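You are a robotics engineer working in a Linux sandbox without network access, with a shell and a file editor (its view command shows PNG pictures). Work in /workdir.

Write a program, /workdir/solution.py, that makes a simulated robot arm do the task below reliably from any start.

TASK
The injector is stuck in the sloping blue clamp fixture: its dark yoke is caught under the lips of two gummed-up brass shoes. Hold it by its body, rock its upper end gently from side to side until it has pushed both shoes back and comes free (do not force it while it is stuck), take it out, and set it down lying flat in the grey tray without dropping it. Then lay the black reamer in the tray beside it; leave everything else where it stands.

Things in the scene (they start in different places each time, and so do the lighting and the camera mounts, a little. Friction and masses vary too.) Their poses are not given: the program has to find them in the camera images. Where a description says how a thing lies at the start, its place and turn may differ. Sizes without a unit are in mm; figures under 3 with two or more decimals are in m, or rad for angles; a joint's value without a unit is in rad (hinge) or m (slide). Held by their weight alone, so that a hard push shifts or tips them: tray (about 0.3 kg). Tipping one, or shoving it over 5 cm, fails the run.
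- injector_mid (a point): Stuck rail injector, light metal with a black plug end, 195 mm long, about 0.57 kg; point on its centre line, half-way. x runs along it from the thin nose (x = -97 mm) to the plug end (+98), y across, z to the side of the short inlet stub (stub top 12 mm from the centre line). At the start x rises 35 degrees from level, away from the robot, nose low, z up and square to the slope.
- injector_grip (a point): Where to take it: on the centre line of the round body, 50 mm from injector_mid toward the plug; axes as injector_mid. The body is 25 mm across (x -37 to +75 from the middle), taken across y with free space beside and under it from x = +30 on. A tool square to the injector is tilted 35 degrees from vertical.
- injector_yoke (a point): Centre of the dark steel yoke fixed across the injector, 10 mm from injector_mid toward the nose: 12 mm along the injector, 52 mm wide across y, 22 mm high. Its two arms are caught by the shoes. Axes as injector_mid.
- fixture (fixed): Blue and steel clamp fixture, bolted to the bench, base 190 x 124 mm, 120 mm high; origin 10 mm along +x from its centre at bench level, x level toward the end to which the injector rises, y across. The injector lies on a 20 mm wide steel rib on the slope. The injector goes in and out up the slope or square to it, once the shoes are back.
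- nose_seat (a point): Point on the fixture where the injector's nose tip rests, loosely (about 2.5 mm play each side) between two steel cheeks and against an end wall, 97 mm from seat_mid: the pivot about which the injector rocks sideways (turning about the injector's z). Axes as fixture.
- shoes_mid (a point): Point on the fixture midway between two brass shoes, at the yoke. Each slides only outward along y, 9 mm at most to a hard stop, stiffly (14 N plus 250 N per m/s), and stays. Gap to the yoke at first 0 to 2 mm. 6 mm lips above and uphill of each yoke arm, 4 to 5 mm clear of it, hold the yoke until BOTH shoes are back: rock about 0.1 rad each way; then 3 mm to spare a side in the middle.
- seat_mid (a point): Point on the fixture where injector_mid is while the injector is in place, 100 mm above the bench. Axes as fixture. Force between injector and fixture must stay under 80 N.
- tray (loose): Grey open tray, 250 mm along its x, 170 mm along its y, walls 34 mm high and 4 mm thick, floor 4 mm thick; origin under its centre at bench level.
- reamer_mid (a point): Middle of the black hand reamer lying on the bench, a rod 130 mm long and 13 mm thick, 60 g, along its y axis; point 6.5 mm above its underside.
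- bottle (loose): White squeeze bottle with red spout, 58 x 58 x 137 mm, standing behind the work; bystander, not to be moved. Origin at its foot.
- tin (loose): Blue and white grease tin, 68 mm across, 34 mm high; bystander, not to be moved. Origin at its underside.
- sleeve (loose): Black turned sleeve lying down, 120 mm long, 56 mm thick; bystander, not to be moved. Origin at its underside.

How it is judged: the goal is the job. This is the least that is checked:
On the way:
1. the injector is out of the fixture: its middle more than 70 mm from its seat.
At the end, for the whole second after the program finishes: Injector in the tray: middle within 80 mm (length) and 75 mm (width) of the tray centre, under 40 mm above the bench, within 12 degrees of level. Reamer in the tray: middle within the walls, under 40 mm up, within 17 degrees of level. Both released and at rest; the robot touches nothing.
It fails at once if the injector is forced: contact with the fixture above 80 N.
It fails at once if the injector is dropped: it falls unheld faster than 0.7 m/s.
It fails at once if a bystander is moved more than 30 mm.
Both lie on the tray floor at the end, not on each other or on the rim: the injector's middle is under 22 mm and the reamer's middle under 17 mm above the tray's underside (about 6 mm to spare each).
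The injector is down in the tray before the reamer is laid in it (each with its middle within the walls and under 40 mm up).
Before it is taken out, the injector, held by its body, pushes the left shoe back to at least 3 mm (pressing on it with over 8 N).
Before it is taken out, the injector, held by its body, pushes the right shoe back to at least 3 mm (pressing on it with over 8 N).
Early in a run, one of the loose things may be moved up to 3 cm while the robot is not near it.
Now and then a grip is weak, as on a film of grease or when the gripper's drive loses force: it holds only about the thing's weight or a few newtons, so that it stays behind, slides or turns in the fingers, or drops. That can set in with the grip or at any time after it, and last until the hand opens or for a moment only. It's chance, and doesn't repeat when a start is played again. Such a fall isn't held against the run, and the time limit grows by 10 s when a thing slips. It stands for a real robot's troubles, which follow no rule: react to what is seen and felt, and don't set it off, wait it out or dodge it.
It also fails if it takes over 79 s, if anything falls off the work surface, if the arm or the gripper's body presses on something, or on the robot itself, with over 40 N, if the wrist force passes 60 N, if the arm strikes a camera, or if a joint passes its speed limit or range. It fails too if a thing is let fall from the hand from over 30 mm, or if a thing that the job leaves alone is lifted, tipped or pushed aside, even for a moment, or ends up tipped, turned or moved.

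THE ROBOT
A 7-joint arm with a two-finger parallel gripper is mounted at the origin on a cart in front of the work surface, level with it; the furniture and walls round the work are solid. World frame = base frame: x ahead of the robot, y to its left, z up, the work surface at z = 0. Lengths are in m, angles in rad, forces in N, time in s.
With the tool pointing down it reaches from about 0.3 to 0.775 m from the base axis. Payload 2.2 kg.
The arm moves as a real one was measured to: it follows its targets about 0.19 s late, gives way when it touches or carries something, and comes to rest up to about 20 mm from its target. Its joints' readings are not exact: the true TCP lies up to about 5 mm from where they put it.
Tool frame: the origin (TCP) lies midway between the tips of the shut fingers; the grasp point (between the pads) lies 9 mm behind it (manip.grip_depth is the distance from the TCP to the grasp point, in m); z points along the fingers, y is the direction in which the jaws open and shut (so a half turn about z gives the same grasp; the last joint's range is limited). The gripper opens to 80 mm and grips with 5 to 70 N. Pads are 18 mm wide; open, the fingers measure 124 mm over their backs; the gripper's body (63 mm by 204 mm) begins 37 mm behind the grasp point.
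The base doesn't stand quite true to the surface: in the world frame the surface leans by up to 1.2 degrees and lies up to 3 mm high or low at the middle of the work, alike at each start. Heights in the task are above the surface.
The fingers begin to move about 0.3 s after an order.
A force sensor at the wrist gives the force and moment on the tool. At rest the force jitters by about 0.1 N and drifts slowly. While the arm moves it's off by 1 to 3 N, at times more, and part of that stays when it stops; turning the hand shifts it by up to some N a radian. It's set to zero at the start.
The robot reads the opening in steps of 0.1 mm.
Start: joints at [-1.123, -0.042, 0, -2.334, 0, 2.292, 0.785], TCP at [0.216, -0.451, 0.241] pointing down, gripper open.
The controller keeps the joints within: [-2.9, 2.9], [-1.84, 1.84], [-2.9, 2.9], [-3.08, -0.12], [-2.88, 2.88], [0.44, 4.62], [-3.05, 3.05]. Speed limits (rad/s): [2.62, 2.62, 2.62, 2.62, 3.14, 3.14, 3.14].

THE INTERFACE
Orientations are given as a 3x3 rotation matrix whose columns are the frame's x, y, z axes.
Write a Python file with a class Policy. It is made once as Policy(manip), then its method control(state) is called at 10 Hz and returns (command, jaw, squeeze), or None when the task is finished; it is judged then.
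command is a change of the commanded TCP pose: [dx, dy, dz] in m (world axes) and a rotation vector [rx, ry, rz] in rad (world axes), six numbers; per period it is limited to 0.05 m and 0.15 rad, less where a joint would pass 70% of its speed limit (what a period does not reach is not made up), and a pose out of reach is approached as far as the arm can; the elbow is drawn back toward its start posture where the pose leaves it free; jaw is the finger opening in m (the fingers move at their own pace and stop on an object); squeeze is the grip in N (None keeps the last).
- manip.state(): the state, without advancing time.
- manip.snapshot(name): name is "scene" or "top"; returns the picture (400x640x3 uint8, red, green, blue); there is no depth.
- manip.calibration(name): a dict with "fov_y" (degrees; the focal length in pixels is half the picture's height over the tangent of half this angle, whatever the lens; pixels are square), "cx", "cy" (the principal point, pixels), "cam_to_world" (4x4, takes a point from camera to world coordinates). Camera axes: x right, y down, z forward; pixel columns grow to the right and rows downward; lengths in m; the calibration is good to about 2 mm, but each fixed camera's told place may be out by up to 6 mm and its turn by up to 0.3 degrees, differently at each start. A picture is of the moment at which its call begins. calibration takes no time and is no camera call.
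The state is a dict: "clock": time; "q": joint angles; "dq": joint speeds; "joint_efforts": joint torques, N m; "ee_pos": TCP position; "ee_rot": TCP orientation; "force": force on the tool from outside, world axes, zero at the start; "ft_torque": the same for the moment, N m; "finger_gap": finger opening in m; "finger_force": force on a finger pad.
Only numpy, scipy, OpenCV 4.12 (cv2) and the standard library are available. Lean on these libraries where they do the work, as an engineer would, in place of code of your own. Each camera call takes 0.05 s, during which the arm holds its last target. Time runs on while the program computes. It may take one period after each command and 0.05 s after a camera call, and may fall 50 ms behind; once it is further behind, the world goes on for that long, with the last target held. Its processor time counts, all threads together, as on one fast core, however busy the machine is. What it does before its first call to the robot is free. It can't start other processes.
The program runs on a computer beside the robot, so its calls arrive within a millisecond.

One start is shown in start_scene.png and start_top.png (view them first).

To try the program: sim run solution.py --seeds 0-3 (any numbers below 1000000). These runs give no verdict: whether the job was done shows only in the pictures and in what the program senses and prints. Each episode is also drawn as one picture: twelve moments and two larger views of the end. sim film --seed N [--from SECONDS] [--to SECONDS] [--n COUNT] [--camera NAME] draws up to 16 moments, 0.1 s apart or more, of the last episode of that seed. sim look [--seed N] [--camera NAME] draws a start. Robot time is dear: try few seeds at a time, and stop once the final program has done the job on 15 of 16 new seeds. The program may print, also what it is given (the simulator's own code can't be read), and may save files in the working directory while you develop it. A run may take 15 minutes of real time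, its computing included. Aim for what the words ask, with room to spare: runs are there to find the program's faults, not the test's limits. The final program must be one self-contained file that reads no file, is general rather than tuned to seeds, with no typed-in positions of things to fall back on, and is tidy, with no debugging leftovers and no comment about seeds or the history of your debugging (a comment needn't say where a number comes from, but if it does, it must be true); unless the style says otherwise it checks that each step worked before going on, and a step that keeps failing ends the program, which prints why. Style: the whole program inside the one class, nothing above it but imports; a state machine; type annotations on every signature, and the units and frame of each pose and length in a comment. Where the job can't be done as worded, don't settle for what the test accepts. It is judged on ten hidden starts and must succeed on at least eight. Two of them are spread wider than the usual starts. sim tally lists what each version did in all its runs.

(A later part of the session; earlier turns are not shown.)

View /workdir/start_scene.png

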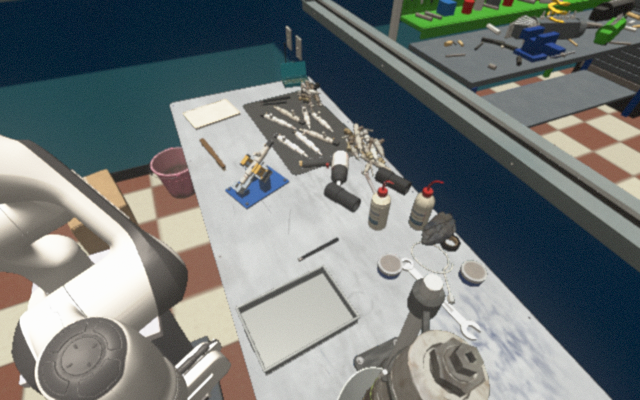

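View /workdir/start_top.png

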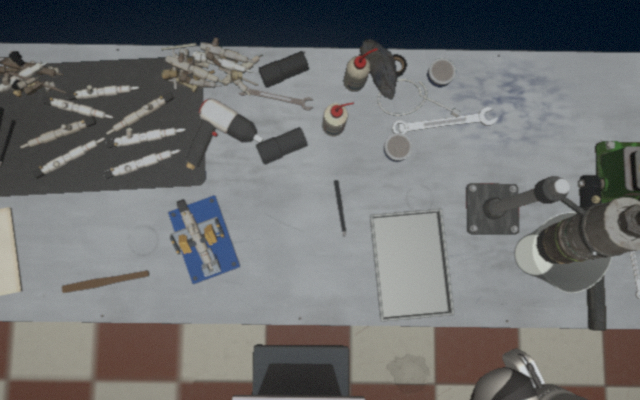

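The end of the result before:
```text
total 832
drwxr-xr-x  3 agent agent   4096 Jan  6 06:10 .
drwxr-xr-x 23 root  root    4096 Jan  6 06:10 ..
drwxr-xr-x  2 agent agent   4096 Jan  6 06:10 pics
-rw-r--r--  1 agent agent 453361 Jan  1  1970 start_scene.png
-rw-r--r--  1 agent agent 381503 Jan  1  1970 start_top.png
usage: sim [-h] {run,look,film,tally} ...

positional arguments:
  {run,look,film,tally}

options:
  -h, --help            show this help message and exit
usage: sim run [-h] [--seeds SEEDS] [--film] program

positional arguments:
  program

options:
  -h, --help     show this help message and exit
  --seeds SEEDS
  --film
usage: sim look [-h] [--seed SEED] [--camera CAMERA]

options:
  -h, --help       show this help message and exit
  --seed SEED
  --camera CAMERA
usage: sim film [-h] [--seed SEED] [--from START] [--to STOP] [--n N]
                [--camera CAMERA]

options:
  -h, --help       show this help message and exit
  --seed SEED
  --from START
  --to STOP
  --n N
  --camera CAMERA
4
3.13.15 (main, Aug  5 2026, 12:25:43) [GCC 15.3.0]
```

```bash
cd /workdir; ls pics; sim look --seed 1; sim look --seed 2 --camera top; ls pics; sim tally
cat > probe.py <<'E'
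import numpy as np, cv2, pickle, time, os
class Policy:
    def __init__(s, m):
        s.m=m
    def control(s, st):
        d={}
        for n in ("top","scene"):
            d[n]=[s.m.snapshot(n) for _ in range(4)]; d[n+'_c']=s.m.calibration(n)
        d['st']=st
        print(d['top_c'],d['scene_c'],st,s.m.grip_depth,[a for a in dir(s.m) if a[0]!='_'])
        os.makedirs('/workdir/data',exist_ok=True)
        k=len(os.listdir('/workdir/data'))
        pickle.dump(d,open(f'/workdir/data/{k}.pk','wb'))
        return None
E
sim run probe.py --seeds 0-0
```

```text
picture: /workdir/pics/look_1.png
picture: /workdir/pics/look_2.png
look_1.png
look_2.png
no runs yet
seed 0: ran (1.7 s)
  peaks (forces smoothed over 0.04 s; joint_speed as a share of its limit): {'wrist_N': 0.11, 'joint_speed': 0.0}
  printed:
    {'fov_y': 38.82348983777836, 'cx': 309.0196642628793, 'cy': 197.33701880828966, 'cam_to_world': array([[ 2.64365760e-03, -9.88503690e-01,  1.51173631e-01,
             4.44206226e-01],
           [-9.99992822e-01, -2.20295259e-03,  3.08262659e-03,
             8.66362270e-04],
           [-2.71415941e-03, -1.51180696e-01, -9.88502418e-01,
             1.39991026e+00],
           [ 0.00000000e+00,  0.00000000e+00,  0.00000000e+00,
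             1.00000000e+00]])} {'fov_y': 60.443585576407024, 'cx': 315.6117280735506, 'cy': 203.3463484638313, 'cam_to_world': array([[ 0.90275167, -0.3079788 ,  0.30031397,  0.31604691],
           [-0.42999446, -0.62659381,  0.64998843, -0.6717978 ],
           [-0.01200778, -0.71591148, -0.69808779,  0.79570845],
           [ 0.        ,  0.        ,  0.        ,  1.        ]])} {'clock': 0.0, 'q': array([-1.12310434e+00, -3.57274719e-02,  1.29200305e-04, -2.33357221e+00,
           -1.09254523e-05,  2.29251107e+00,  7.85408085e-01]), 'dq': array([-0.0019421 , -0.00065817, -0.00159347, -0.00016206,  0.00064854,
            0.00337709,  0.00059645]), 'joint_efforts': array([ -0.46647064, -27.64208853,  -0.46379309,  21.1648164 ,
             0.4723814 ,   2.41247892,  -0.0325803 ]), 'ee_pos': array([ 0.21638122, -0.45045015,  0.23848576]), 'ee_rot': array([[ 4.32992859e-01, -9.01394363e-01, -2.32103603e-03],
           [-9.01381571e-01, -4.32999080e-01,  4.80216270e-03],
           [-5.33364885e-03,  1.28369416e-05, -9.99985776e-01]]), 'force': array([0., 0., 0.]), 'ft_torque': array([-0.00296581, -0.00191839, -0.00446105]), 'finger_force': 0.0, 'finger_gap': 0.080514} 0.0088 ['Unreachable', 'calibration', 'grip_depth', 'snapshot', 'state']
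1 run
```

```bash
cd /workdir; sim run probe.py --seeds 1-11 | grep -E "^seed"; ls data pics; python3 - <<'E'
import pickle,cv2,numpy as np
ims=[];sc=[]
for k in range(12):
    d=pickle.load(open(f'data/{k}.pk','rb'))
    ims.append(d['top'][0]);sc.append(d['scene'][0])
    print(d['top_c']['cam_to_world'][:3,3],d['top_c']['fov_y'],d['scene_c']['cam_to_world'][:3,3], np.std(d['top'][0].astype(float)-d['top'][1]))
for n,a in(('t',ims),('s',sc)):
    cv2.imwrite(f'pics/{n}.png',np.vstack([np.hstack(a[i:i+3]) for i in range(0,12,3)])[...,::-1])
E
```

View /workdir/pics/t.png

View /workdir/pics/s.png

```text
seed 1: ran (1.7 s)
seed 2: ran (1.7 s)
seed 3: ran (1.7 s)
seed 4: ran (1.7 s)
seed 5: ran (1.7 s)
seed 6: ran (1.7 s)
seed 7: ran (1.7 s)
seed 8: ran (1.7 s)
seed 9: ran (1.7 s)
seed 10: ran (1.7 s)
seed 11: ran (1.7 s)
data:
0.pk
1.pk
10.pk
11.pk
2.pk
3.pk
4.pk
5.pk
6.pk
7.pk
8.pk
9.pk

pics:
look_1.png
look_2.png
[4.44206226e-01 8.66362270e-04 1.39991026e+00] 38.82348983777836 [ 0.31604691 -0.6717978   0.79570845] 2.9432576733182976
[ 0.44405217 -0.00980272  1.39537265] 38.82348983777836 [ 0.33217416 -0.6534265   0.79871484] 2.951876504266733
[ 0.44520691 -0.01786681  1.41914102] 38.82348983777836 [ 0.32073524 -0.66048326  0.80869273] 3.0158715661152318
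[ 0.44599    -0.01058833  1.39192492] 38.82348983777836 [ 0.32652456 -0.64907481  0.82005361] 3.1096185553516573
[ 0.42987984 -0.01746437  1.42398979] 38.82348983777836 [ 0.31124973 -0.67213857  0.80422596] 2.9879074256000457
[ 0.41889613 -0.01117144  1.42290676] 38.82348983777836 [ 0.32101778 -0.64377817  0.79840596] 3.171500696972718
[4.44842494e-01 4.46189359e-04 1.39103114e+00] 38.82348983777836 [ 0.30287797 -0.66517295  0.79383683] 3.022951850799299
[ 0.42682819 -0.02908634  1.42015819] 38.82348983777836 [ 0.33323356 -0.64340243  0.82215779] 3.04105710925261
[ 0.41927768 -0.00440292  1.41406095] 38.82348983777836 [ 0.30052829 -0.65481254  0.81656716] 3.105222414037291
[ 0.43280536 -0.01527899  1.42554195] 38.82348983777836 [ 0.30290064 -0.65063721  0.79448487] 2.8626312452353777
[ 0.41575189 -0.01608738  1.42106629] 38.82348983777836 [ 0.31320471 -0.63994641  0.79581658] 3.069310913611391
[ 0.42161414 -0.01287859  1.39294178] 38.82348983777836 [ 0.3030276  -0.64815891  0.8165413 ] 3.0603929214692727
```

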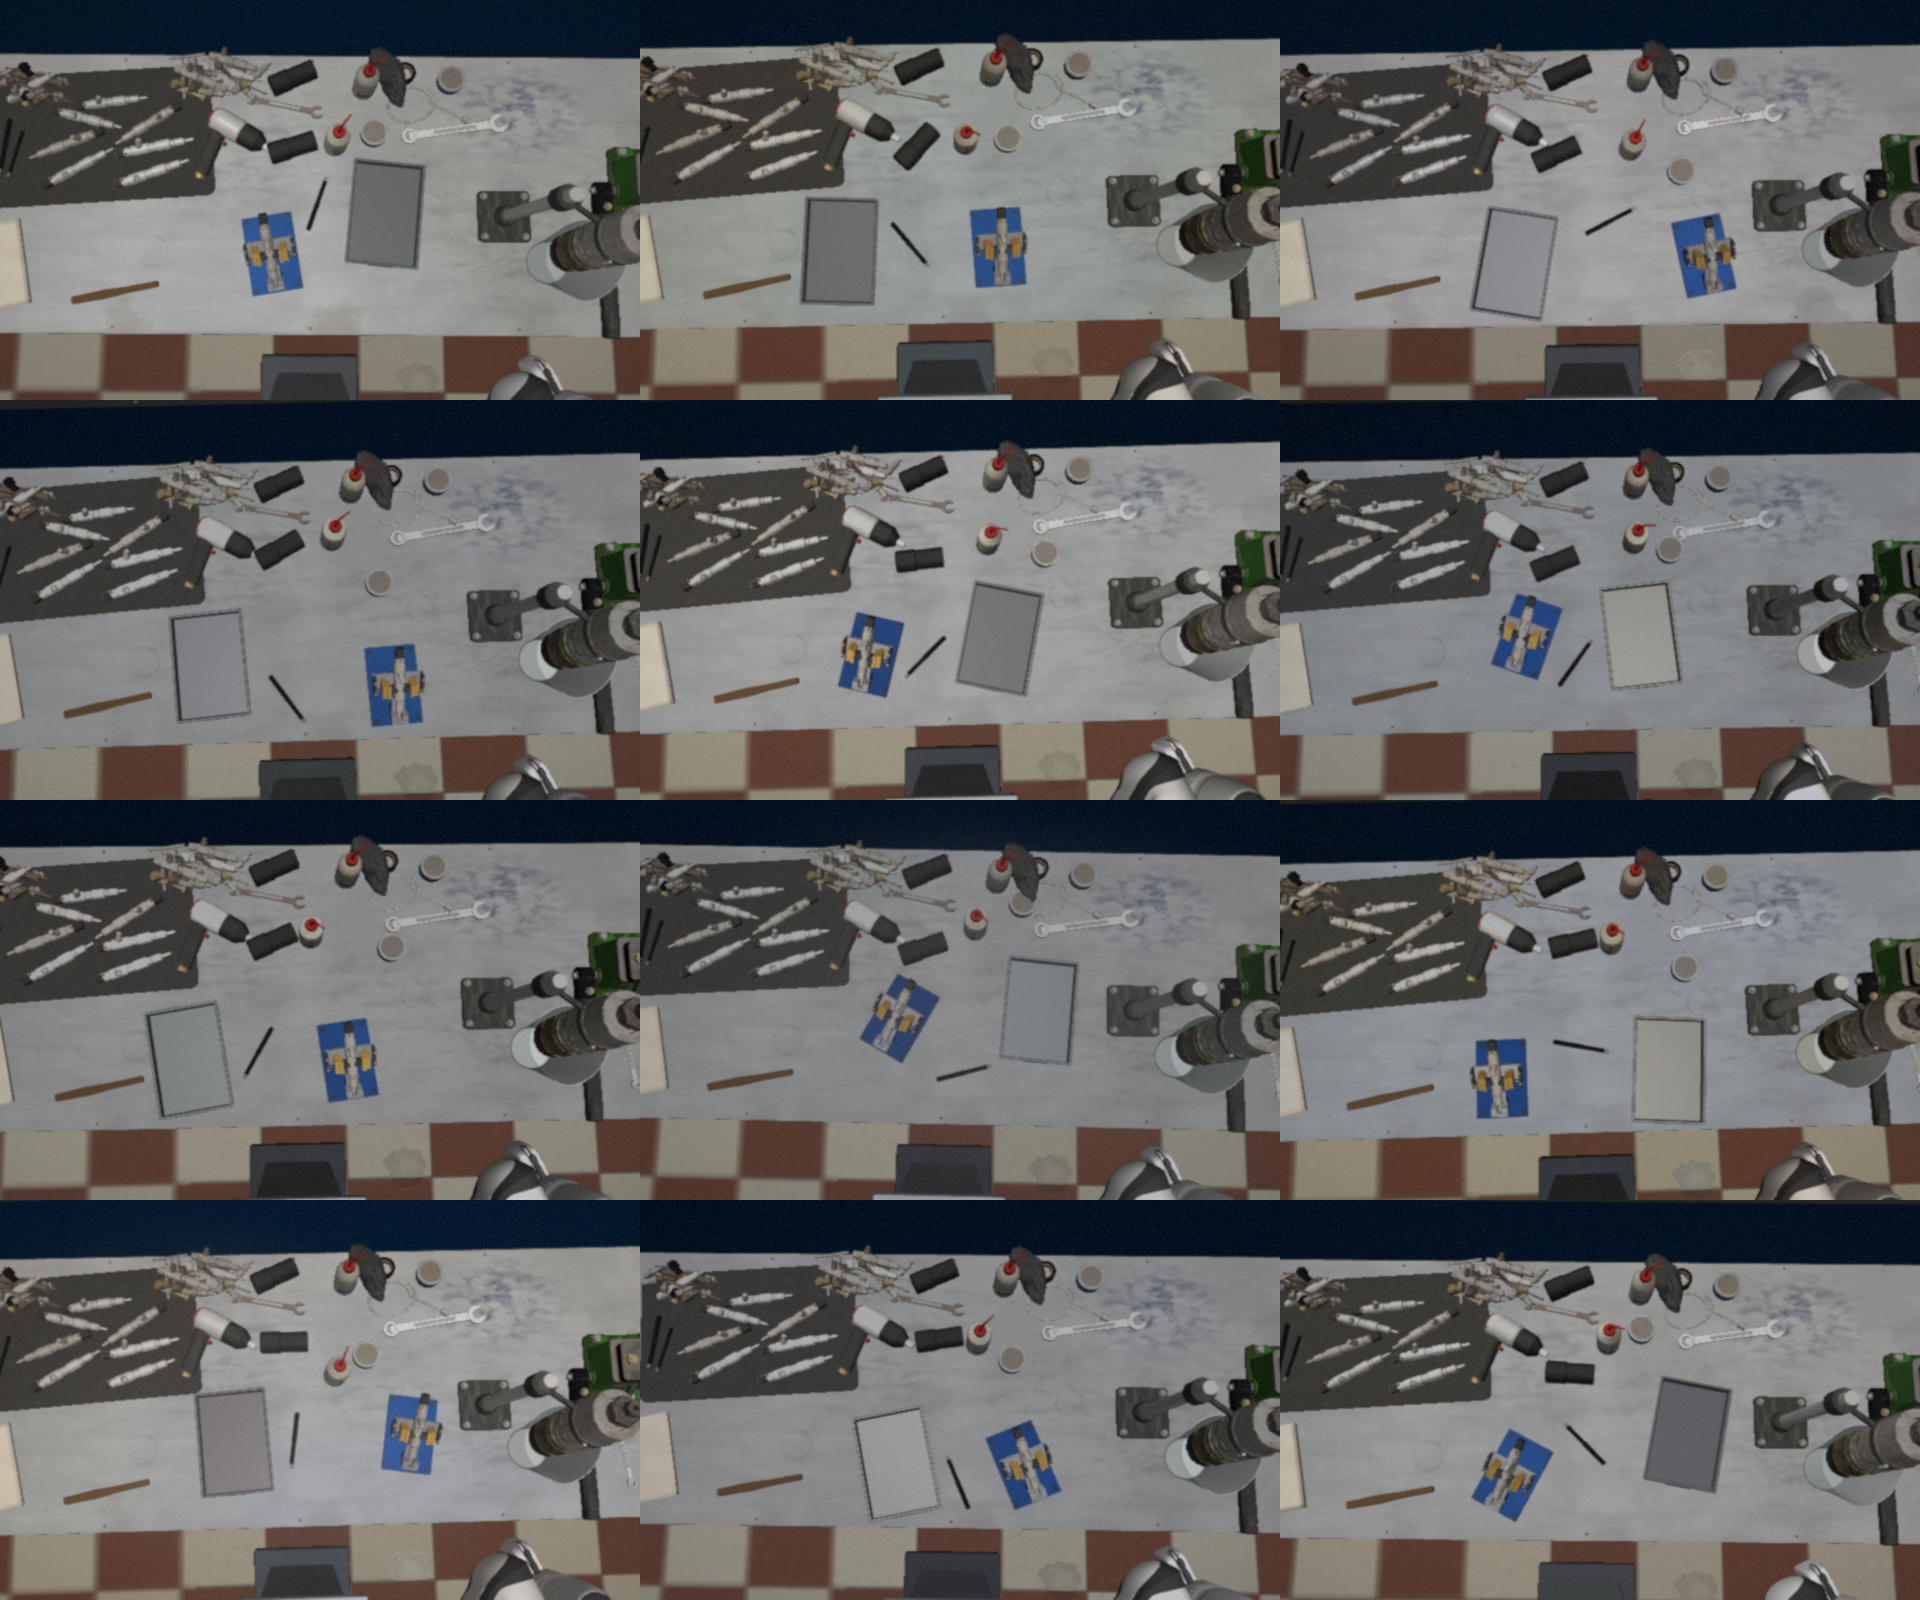

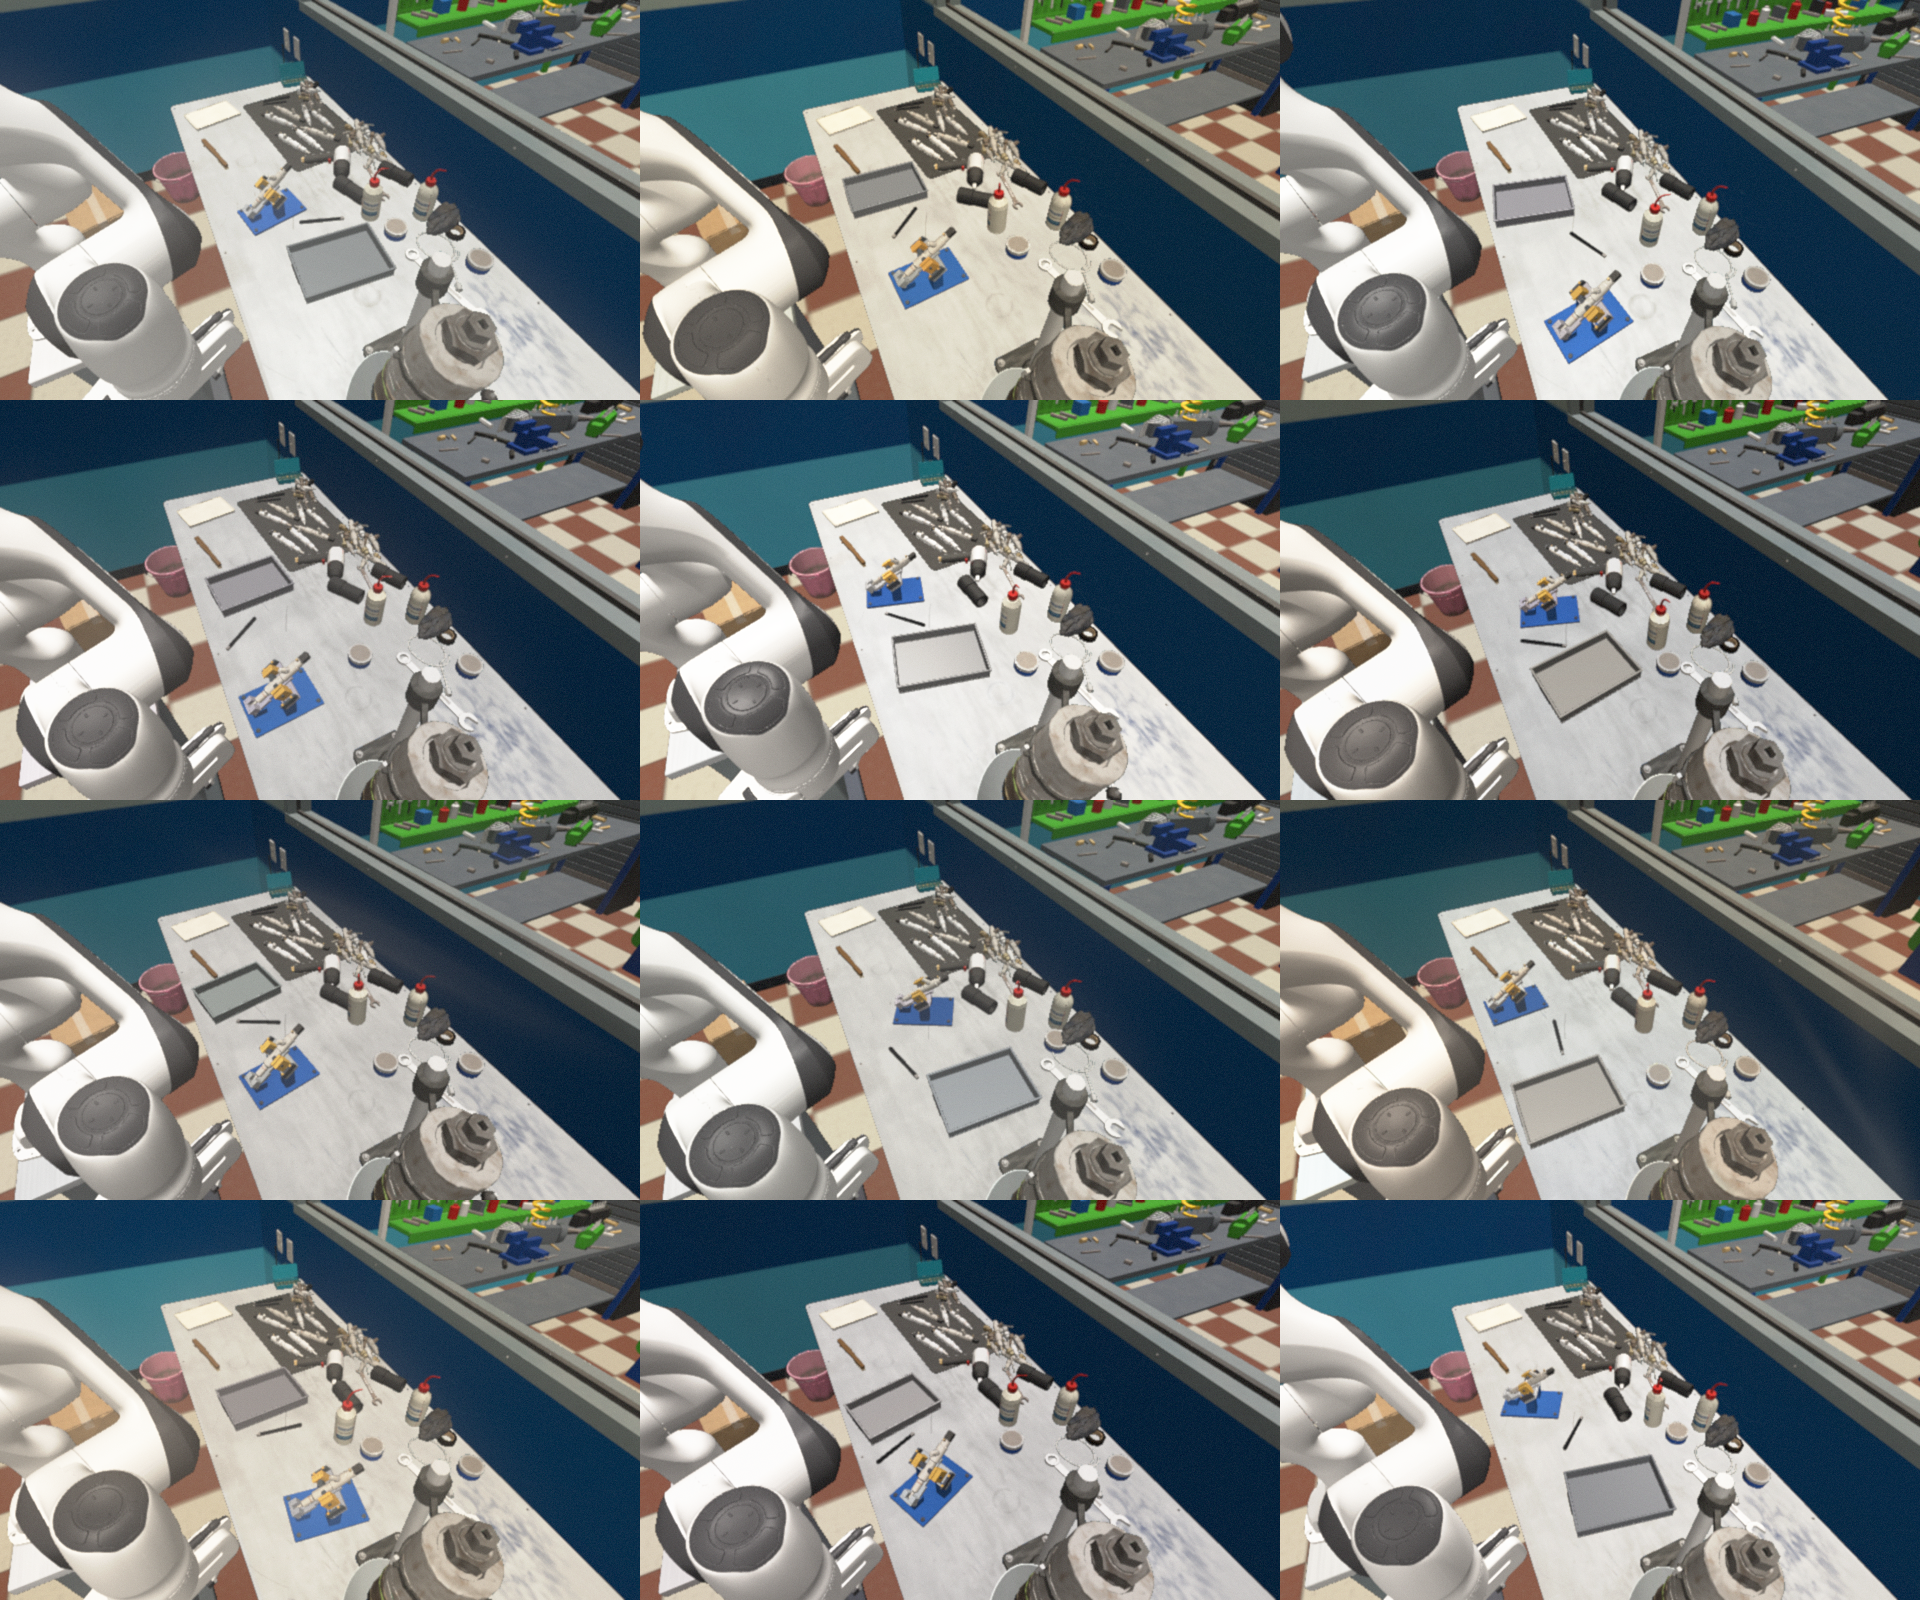

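```bash
cd /workdir; cat > u.py <<'E'
import pickle,cv2,numpy as np
def load(k):
    d=pickle.load(open(f'data/{k}.pk','rb'))
    for n in('top','scene'): d[n+'_m']=np.mean(d[n],0).astype(np.float32)
    return d
def proj(c,P):
    T=c['cam_to_world'];f=200/np.tan(np.radians(c['fov_y'])/2)
    p=(np.asarray(P)-T[:3,3])@T[:3,:3]
    return np.stack([c['cx']+f*p[...,0]/p[...,2],c['cy']+f*p[...,1]/p[...,2]],-1)
def crop(im,x,y,w=60,s=8):
    return cv2.resize(cv2.getRectSubPix(im,(2*w,2*w),(x,y)),None,fx=s,fy=s,interpolation=cv2.INTER_CUBIC)
E
python3 - <<'E'
from u import *
a=[crop(load(1)['top_m']*1.3,358,247),crop(load(2)['scene_m'],310,312),crop(load(3)['scene_m'],280,292),crop(load(4)['top_m']*1.3,230,255)]
cv2.imwrite('pics/z.png',np.vstack([np.hstack(a[:2]),np.hstack(a[2:])])[...,::-1].clip(0,255).astype(np.uint8))
a=[crop(load(1)['top_m']*1.3,220,247,80,6),crop(load(8)['top_m']*1.3,350,262,80,6),crop(load(3)['top_m']*1.3,240,272,80,6),crop(load(3)['scene_m'],250,200,80,6)]
cv2.imwrite('pics/z2.png',np.vstack([np.hstack(a[:2]),np.hstack(a[2:])])[...,::-1].clip(0,255).astype(np.uint8))
E
```

View /workdir/pics/z.png

View /workdir/pics/z2.png

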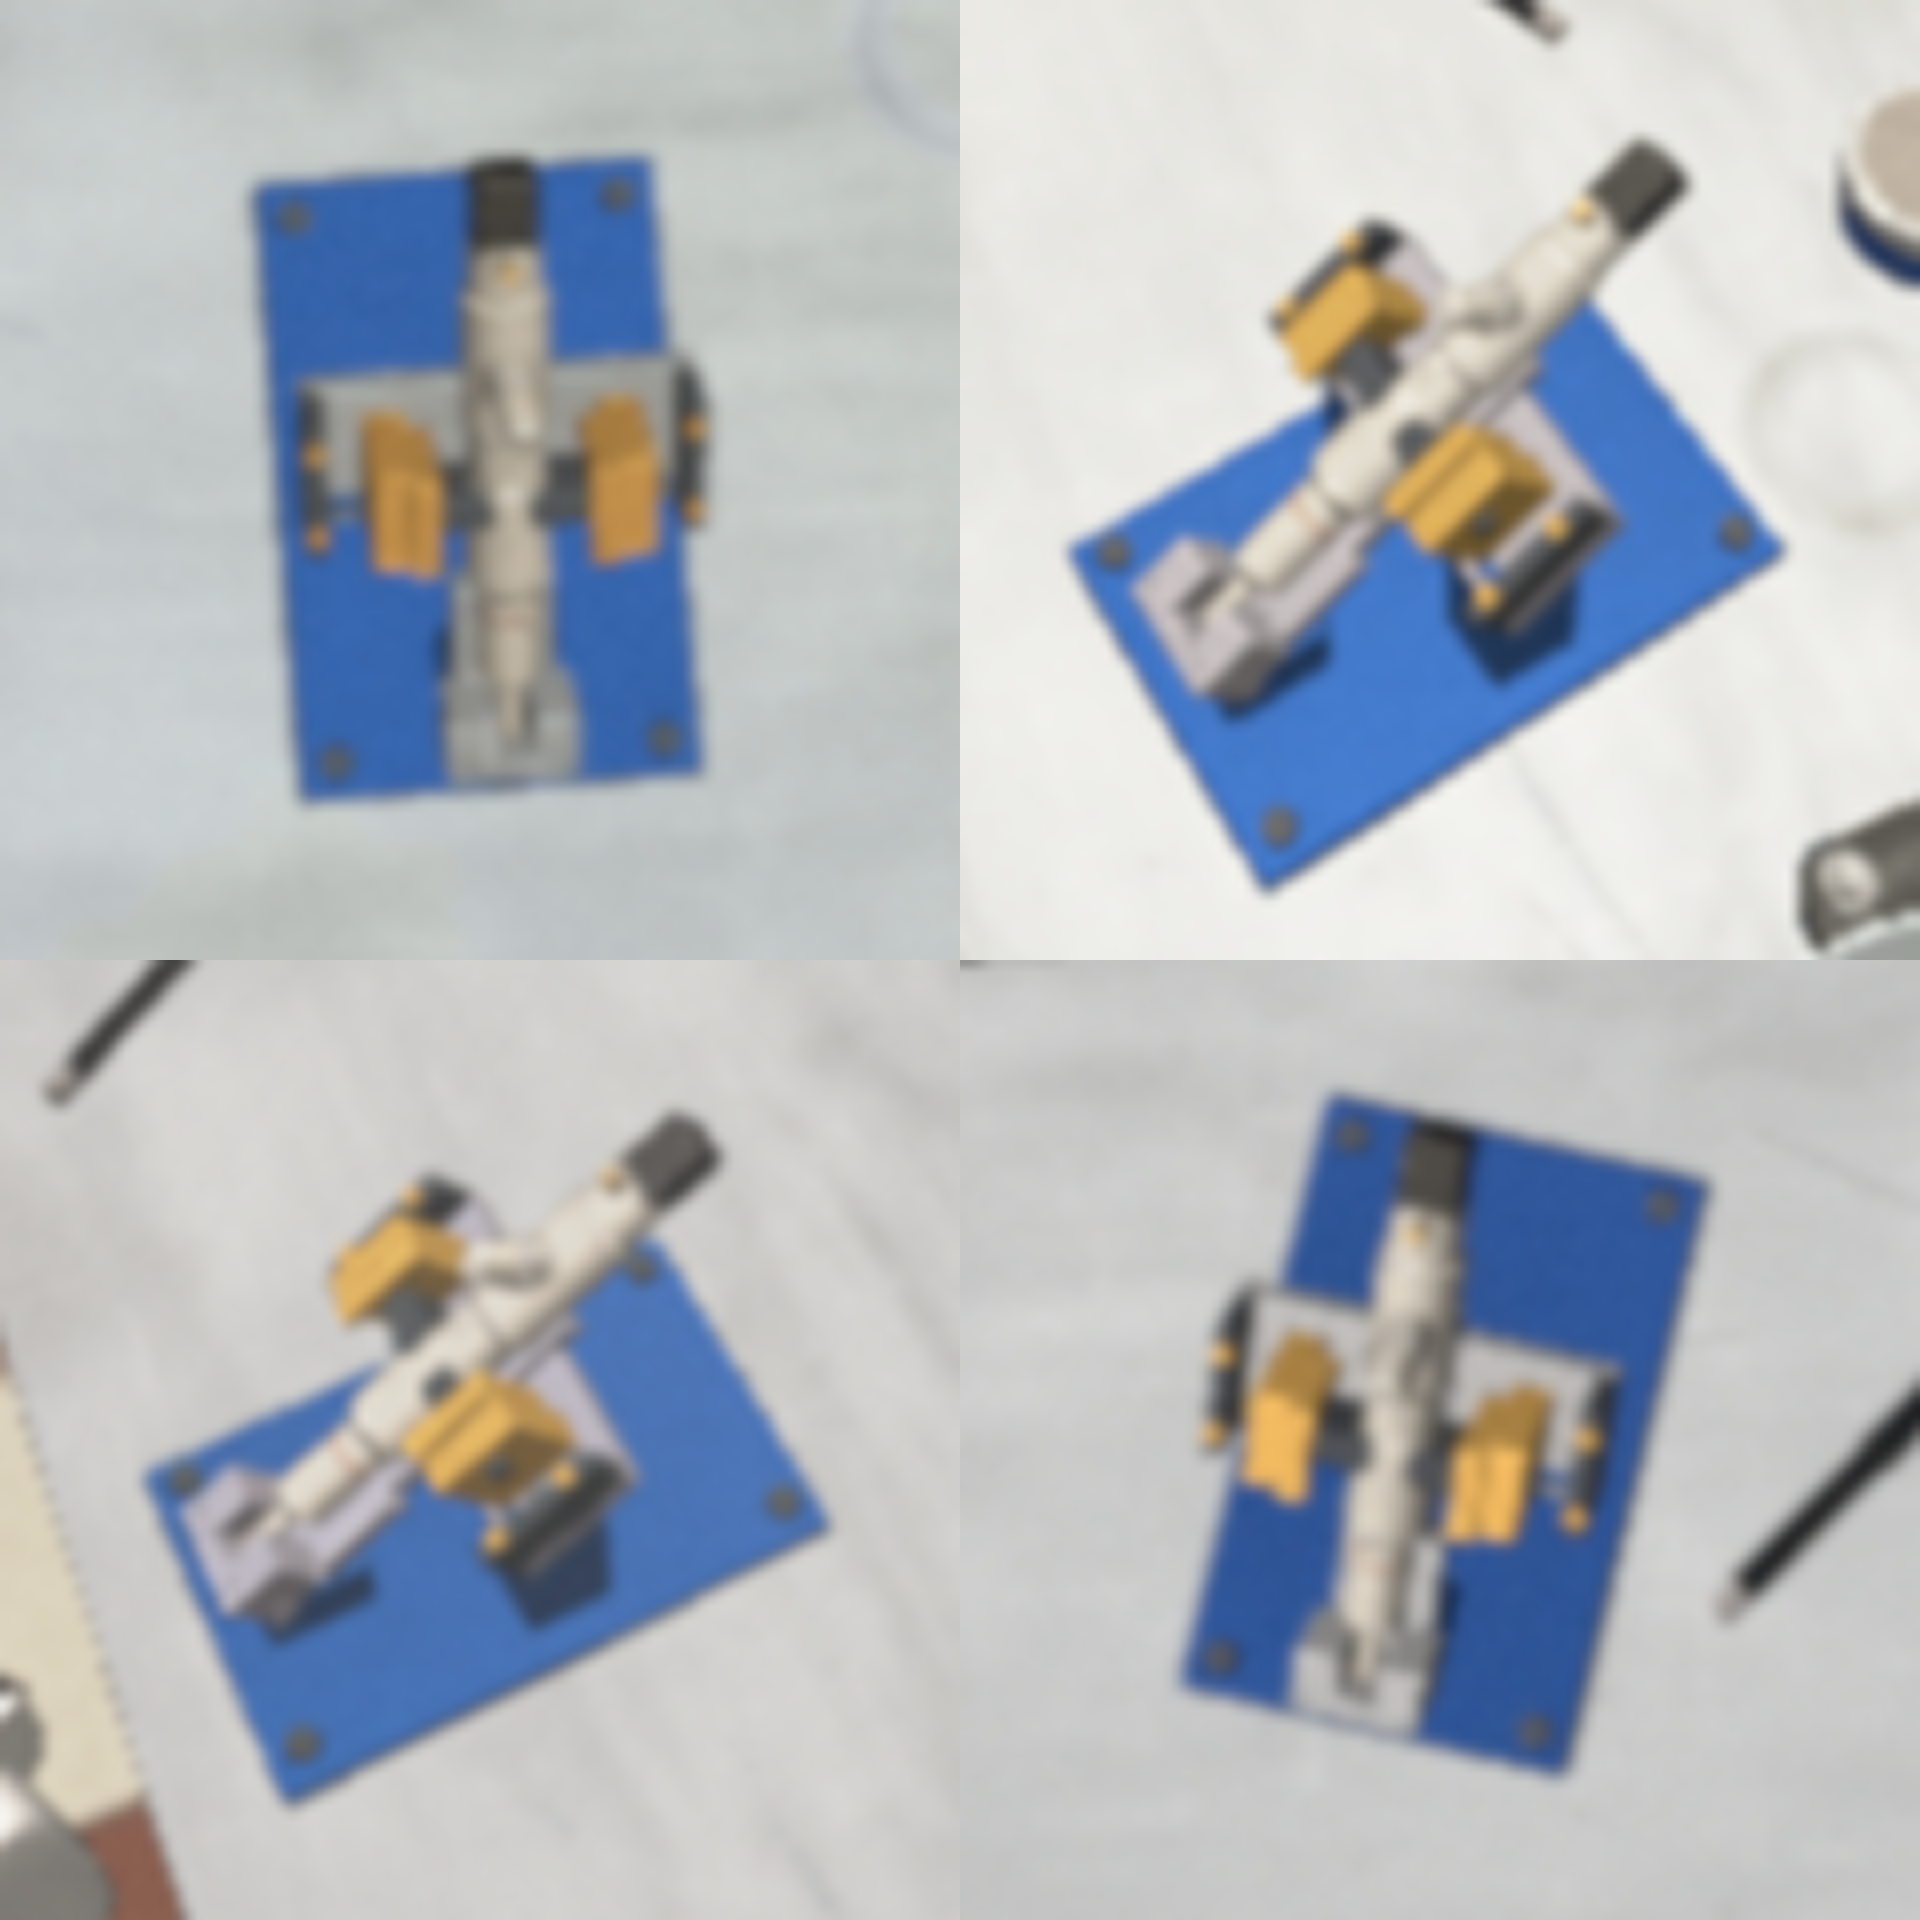

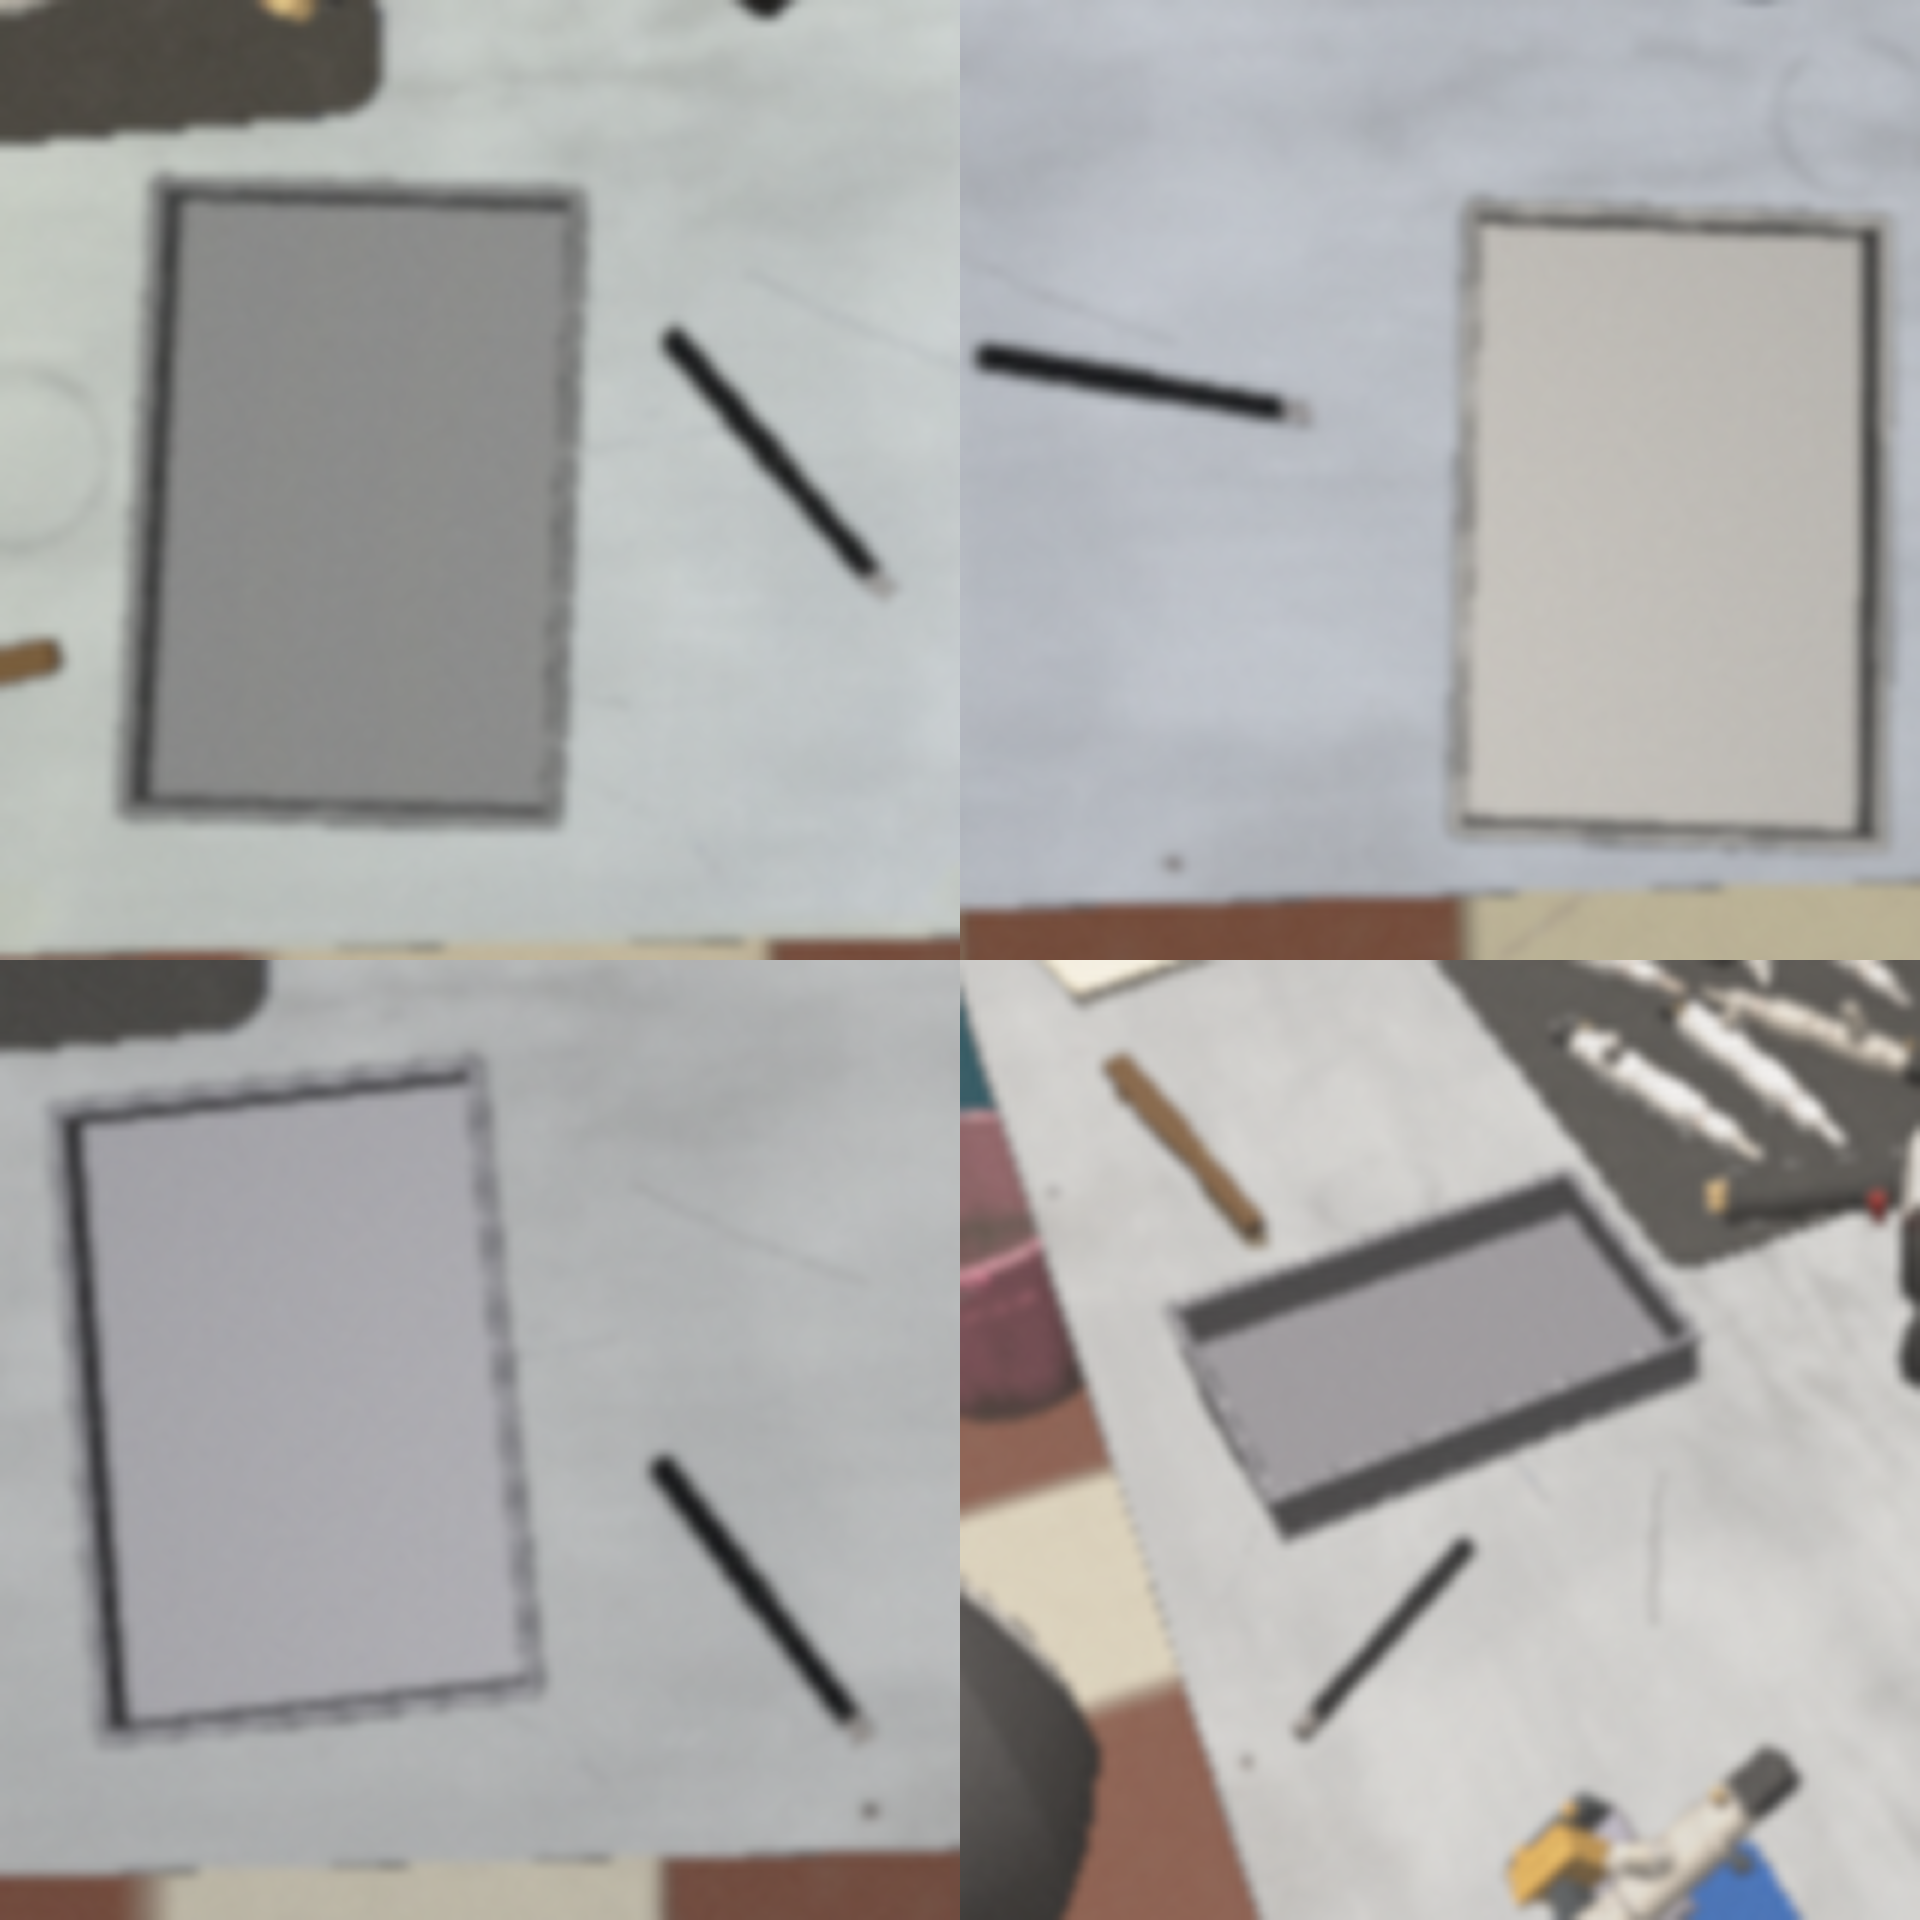

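```bash
cd /workdir; cat >> u.py <<'E'
def ortho(im,c,z,res=0.002,x0=0.25,x1=0.95,y0=-0.6,y1=0.6):
    X,Y=np.meshgrid(np.arange(x1,x0,-res),np.arange(y1,y0,-res),indexing='ij')
    uv=proj(c,np.stack([X,Y,np.full_like(X,z)],-1)).astype(np.float32)
    return cv2.remap(im,uv[...,0],uv[...,1],cv2.INTER_LINEAR)
E
python3 - <<'E'
from u import *
for k in range(6):
    d=load(k);g=d['top_m'].mean(2)
    pts=[]
    for x in range(5,635,3):
        col=g[25:75,x];lo=col[:5].mean();i=np.argmax(col>lo+45)
        hi=col[i+3:i+5].mean() if i+5<50 else 0
        if hi>110 and not(150<x<260 or 335<x<410):
            t=(lo+hi)/2;i=np.argmax(col>t);pts.append((x,25+i-1+(t-col[i-1])/(col[i]-col[i-1])))
    p=np.array(pts);print(np.polyfit((p[:,0]-320)/320,p[:,1],2))
    g=d['scene_m']
rows=[]
for k in (0,2,7):
    d=load(k)
    a=ortho(d['top_m'],d['top_c'],0);b=ortho(d['scene_m'],d['scene_c'],0)
    rows.append(np.hstack([a,b,np.dstack([a.mean(2)*1.3,b.mean(2),b.mean(2)])]))
cv2.imwrite('pics/z.png',np.vstack(rows)[...,::-1].clip(0,255).astype(np.uint8))
E
```

View /workdir/pics/z.png

```text
[ 0.07217296  2.31463862 55.57499051]
[ 0.0538482  -4.81450322 43.09807633]
[ 7.61185728e-03 -5.16717089e+00  4.96075698e+01]
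[-1.43075937e-02 -7.89356987e+00  6.04634657e+01]
[ 2.50111896e-02 -9.17083958e+00  5.04043266e+01]
[ 2.44433734e-02 -4.77965862e+00  5.70251935e+01]
```

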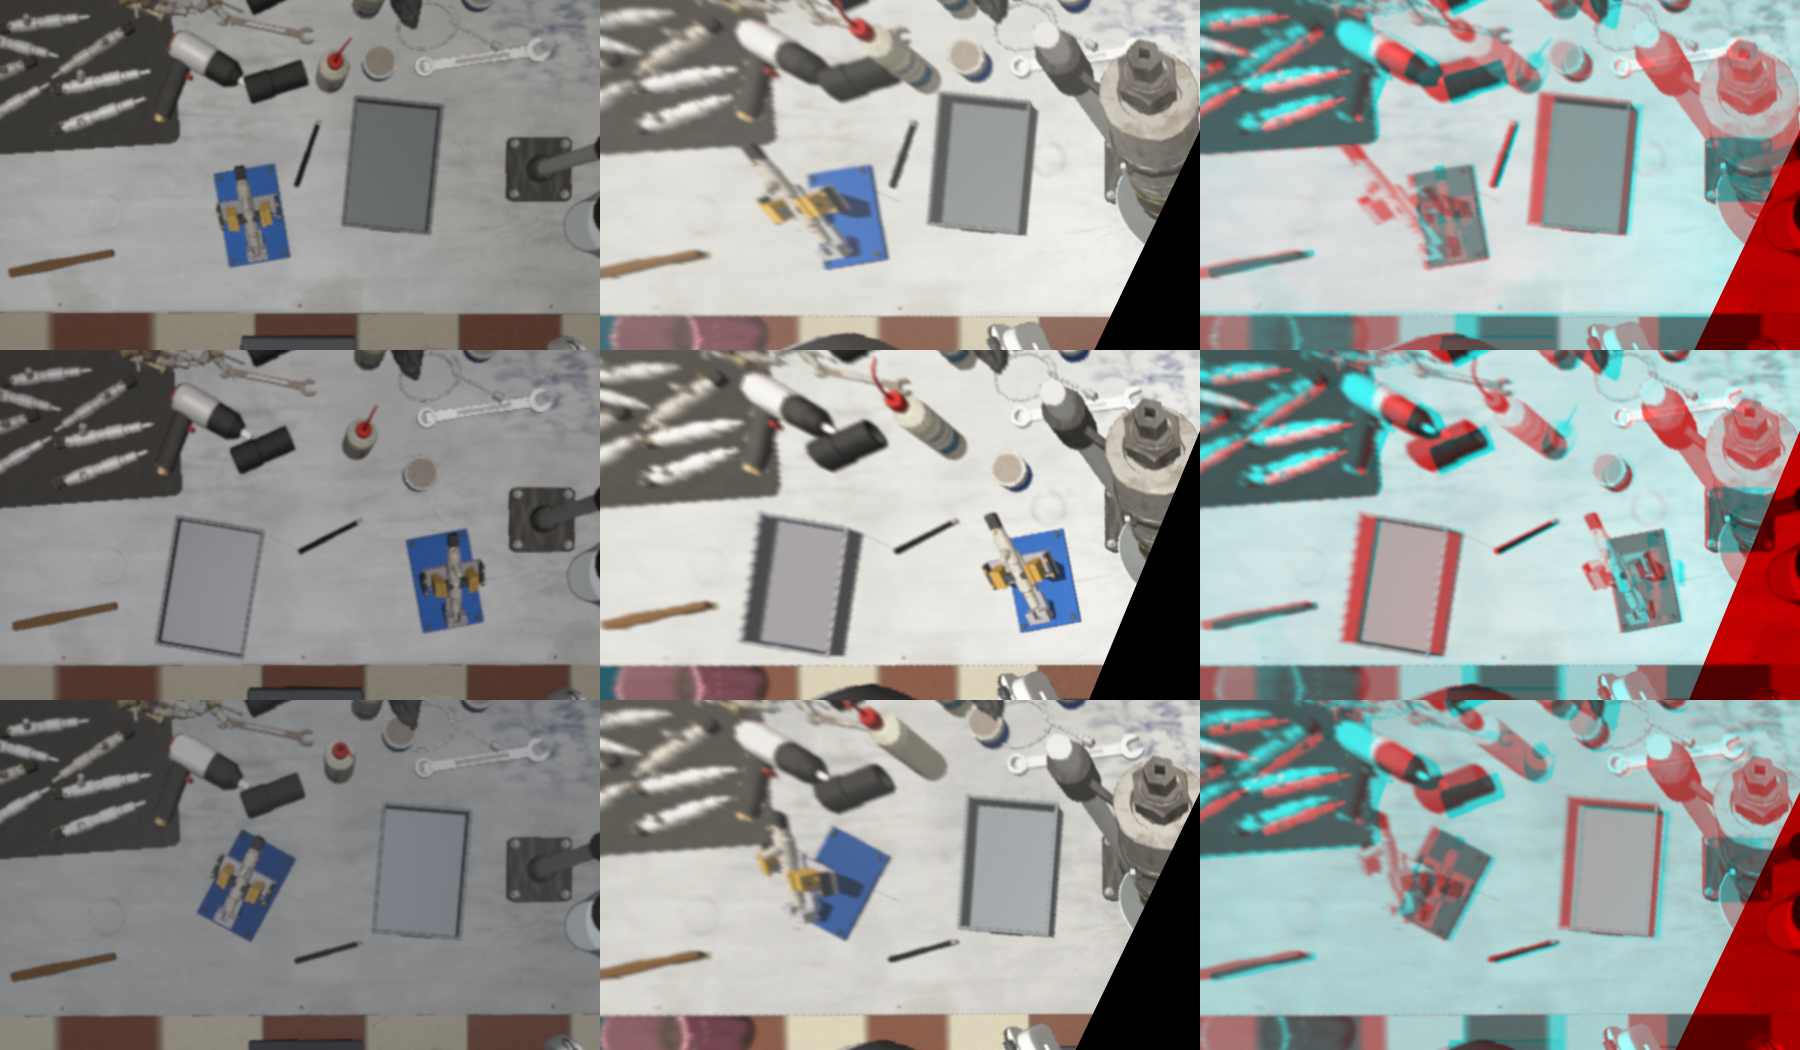

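```bash
cd /workdir; cat > per.py <<'E'
from u import *
from scipy import ndimage, optimize
import time
def Rz(a): return np.array([[np.cos(a),-np.sin(a),0],[np.sin(a),np.cos(a),0],[0,0,1]])
def samp(im,c,P):
    uv=proj(c,P);return ndimage.map_coordinates(im,[uv[...,1],uv[...,0]],order=1,mode='nearest')
def blueness(im): return (im[...,2]-im[...,0])/(im.sum(2)+30)
def outline(L,W,n=24):
    t=np.linspace(-.92,.92,n);o=np.ones(n);z=0*o
    P=np.vstack([np.c_[o*L/2,t*W/2,z],np.c_[-o*L/2,t*W/2,z],np.c_[t*L/2,o*W/2,z],np.c_[t*L/2,-o*W/2,z]])
    N=np.repeat([[1,0,0],[-1,0,0],[0,1,0],[0,-1,0]],n,0)
    return P,N
if __name__=='__main__':
  for k in range(12):
    d=load(k);o=ortho(blueness(d['top_m']),d['top_c'],0.008)
    m=cv2.morphologyEx((o>0.14).astype(np.uint8),cv2.MORPH_CLOSE,np.ones((25,25)))
    cs=cv2.findContours(m,0,1)[0];r=min((cv2.minAreaRect(c) for c in cs),key=lambda r:abs(max(r[1])-95)+abs(min(r[1])-62))
    b=cv2.boxPoints(r);b=np.c_[.95-b[:,1]*.002,.6-b[:,0]*.002];e=max(b[1]-b[0],b[2]-b[1],key=np.linalg.norm)
    p0=np.r_[b.mean(0),np.arctan(e[1]/e[0])];out=[]
    for n in('top','scene'):
        im=d[n+'_m'];bl=cv2.GaussianBlur(im[...,2]-im[...,0],(0,0),.7)
        def f(p,free):
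            P,N=outline(.19+(p[3] if free else 0),.124+(p[4] if free else 0));R=Rz(p[2]*10)
            a=(P-.002*N)@R.T+[p[0],p[1],.008];b=(P+.002*N)@R.T+[p[0],p[1],.008]
            return -np.maximum(samp(bl,d[n+'_c'],a)-samp(bl,d[n+'_c'],b),0).mean()
        x=np.r_[p0[:2],p0[2]/10,0,0]
        s=optimize.minimize(f,x,args=(True,),method='Nelder-Mead',options=dict(initial_simplex=np.vstack([x,x+.004*np.eye(5)]),xatol=1e-4,fatol=.01))
        out.append(s.x*[1e3,1e3,573,1e3,1e3])
    print(k,np.round(r[1]),np.round(out[0],1),np.round(out[1]-out[0]*[1,1,1,0,0],1))
E
python3 per.py
```

```text
0 [94. 60.] [519.2  96.2   9.4  -1.4  -2.5] [-4.2  2.6 -0.1  0.8  0.5]
1 [93. 61.] [ 497.9 -128.7    3.    -2.7   -2.7] [  6.4 -11.5   0.3  -2.4  -0.1]
2 [93. 61.] [ 488.9 -287.9   10.5   -2.3   -2.5] [-0.9  1.6  0.3 -2.9 -3.3]
3 [93. 61.] [ 443.3 -210.4    3.    -2.6   -2.6] [-0.4 -9.5  0.6 -1.5 -1.9]
4 [60. 94.] [504.6 192.7 -14.7  -1.9  -2.4] [-8.8 -0.6  0.6 -3.2 -3.2]
5 [61. 94.] [554.6 148.2 -19.9  -1.8  -2.2] [-4.  -3.7  0.7 -2.   0.2]
6 [94. 61.] [ 476.  -123.8    7.7   -1.7   -1.8] [-1.7 -0.8  0.2 -1.7  0.1]
7 [60. 93.] [578.8 107.9 -28.6  -1.3  -1.3] [ 2.3  6.8  0.5 -1.2 -0.5]
8 [94. 61.] [456.8 200.2   1.2  -2.4  -2.8] [ 5.  -6.4  0.4 -2.1 -3.9]
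9 [60. 93.] [ 540.1 -277.4   -9.    -2.3   -3.1] [ 2.3 -1.1  0.2 -0.6 -0.1]
10 [94. 61.] [ 483.3 -175.    22.6   -1.6   -1.4] [-9.2 -0.7  0.7 -0.7 -1.6]
11 [61. 94.] [468.  180.2 -27.5  -2.7  -2.5] [ 0.2 -6.1  0.5 -3.2  0.1]
```

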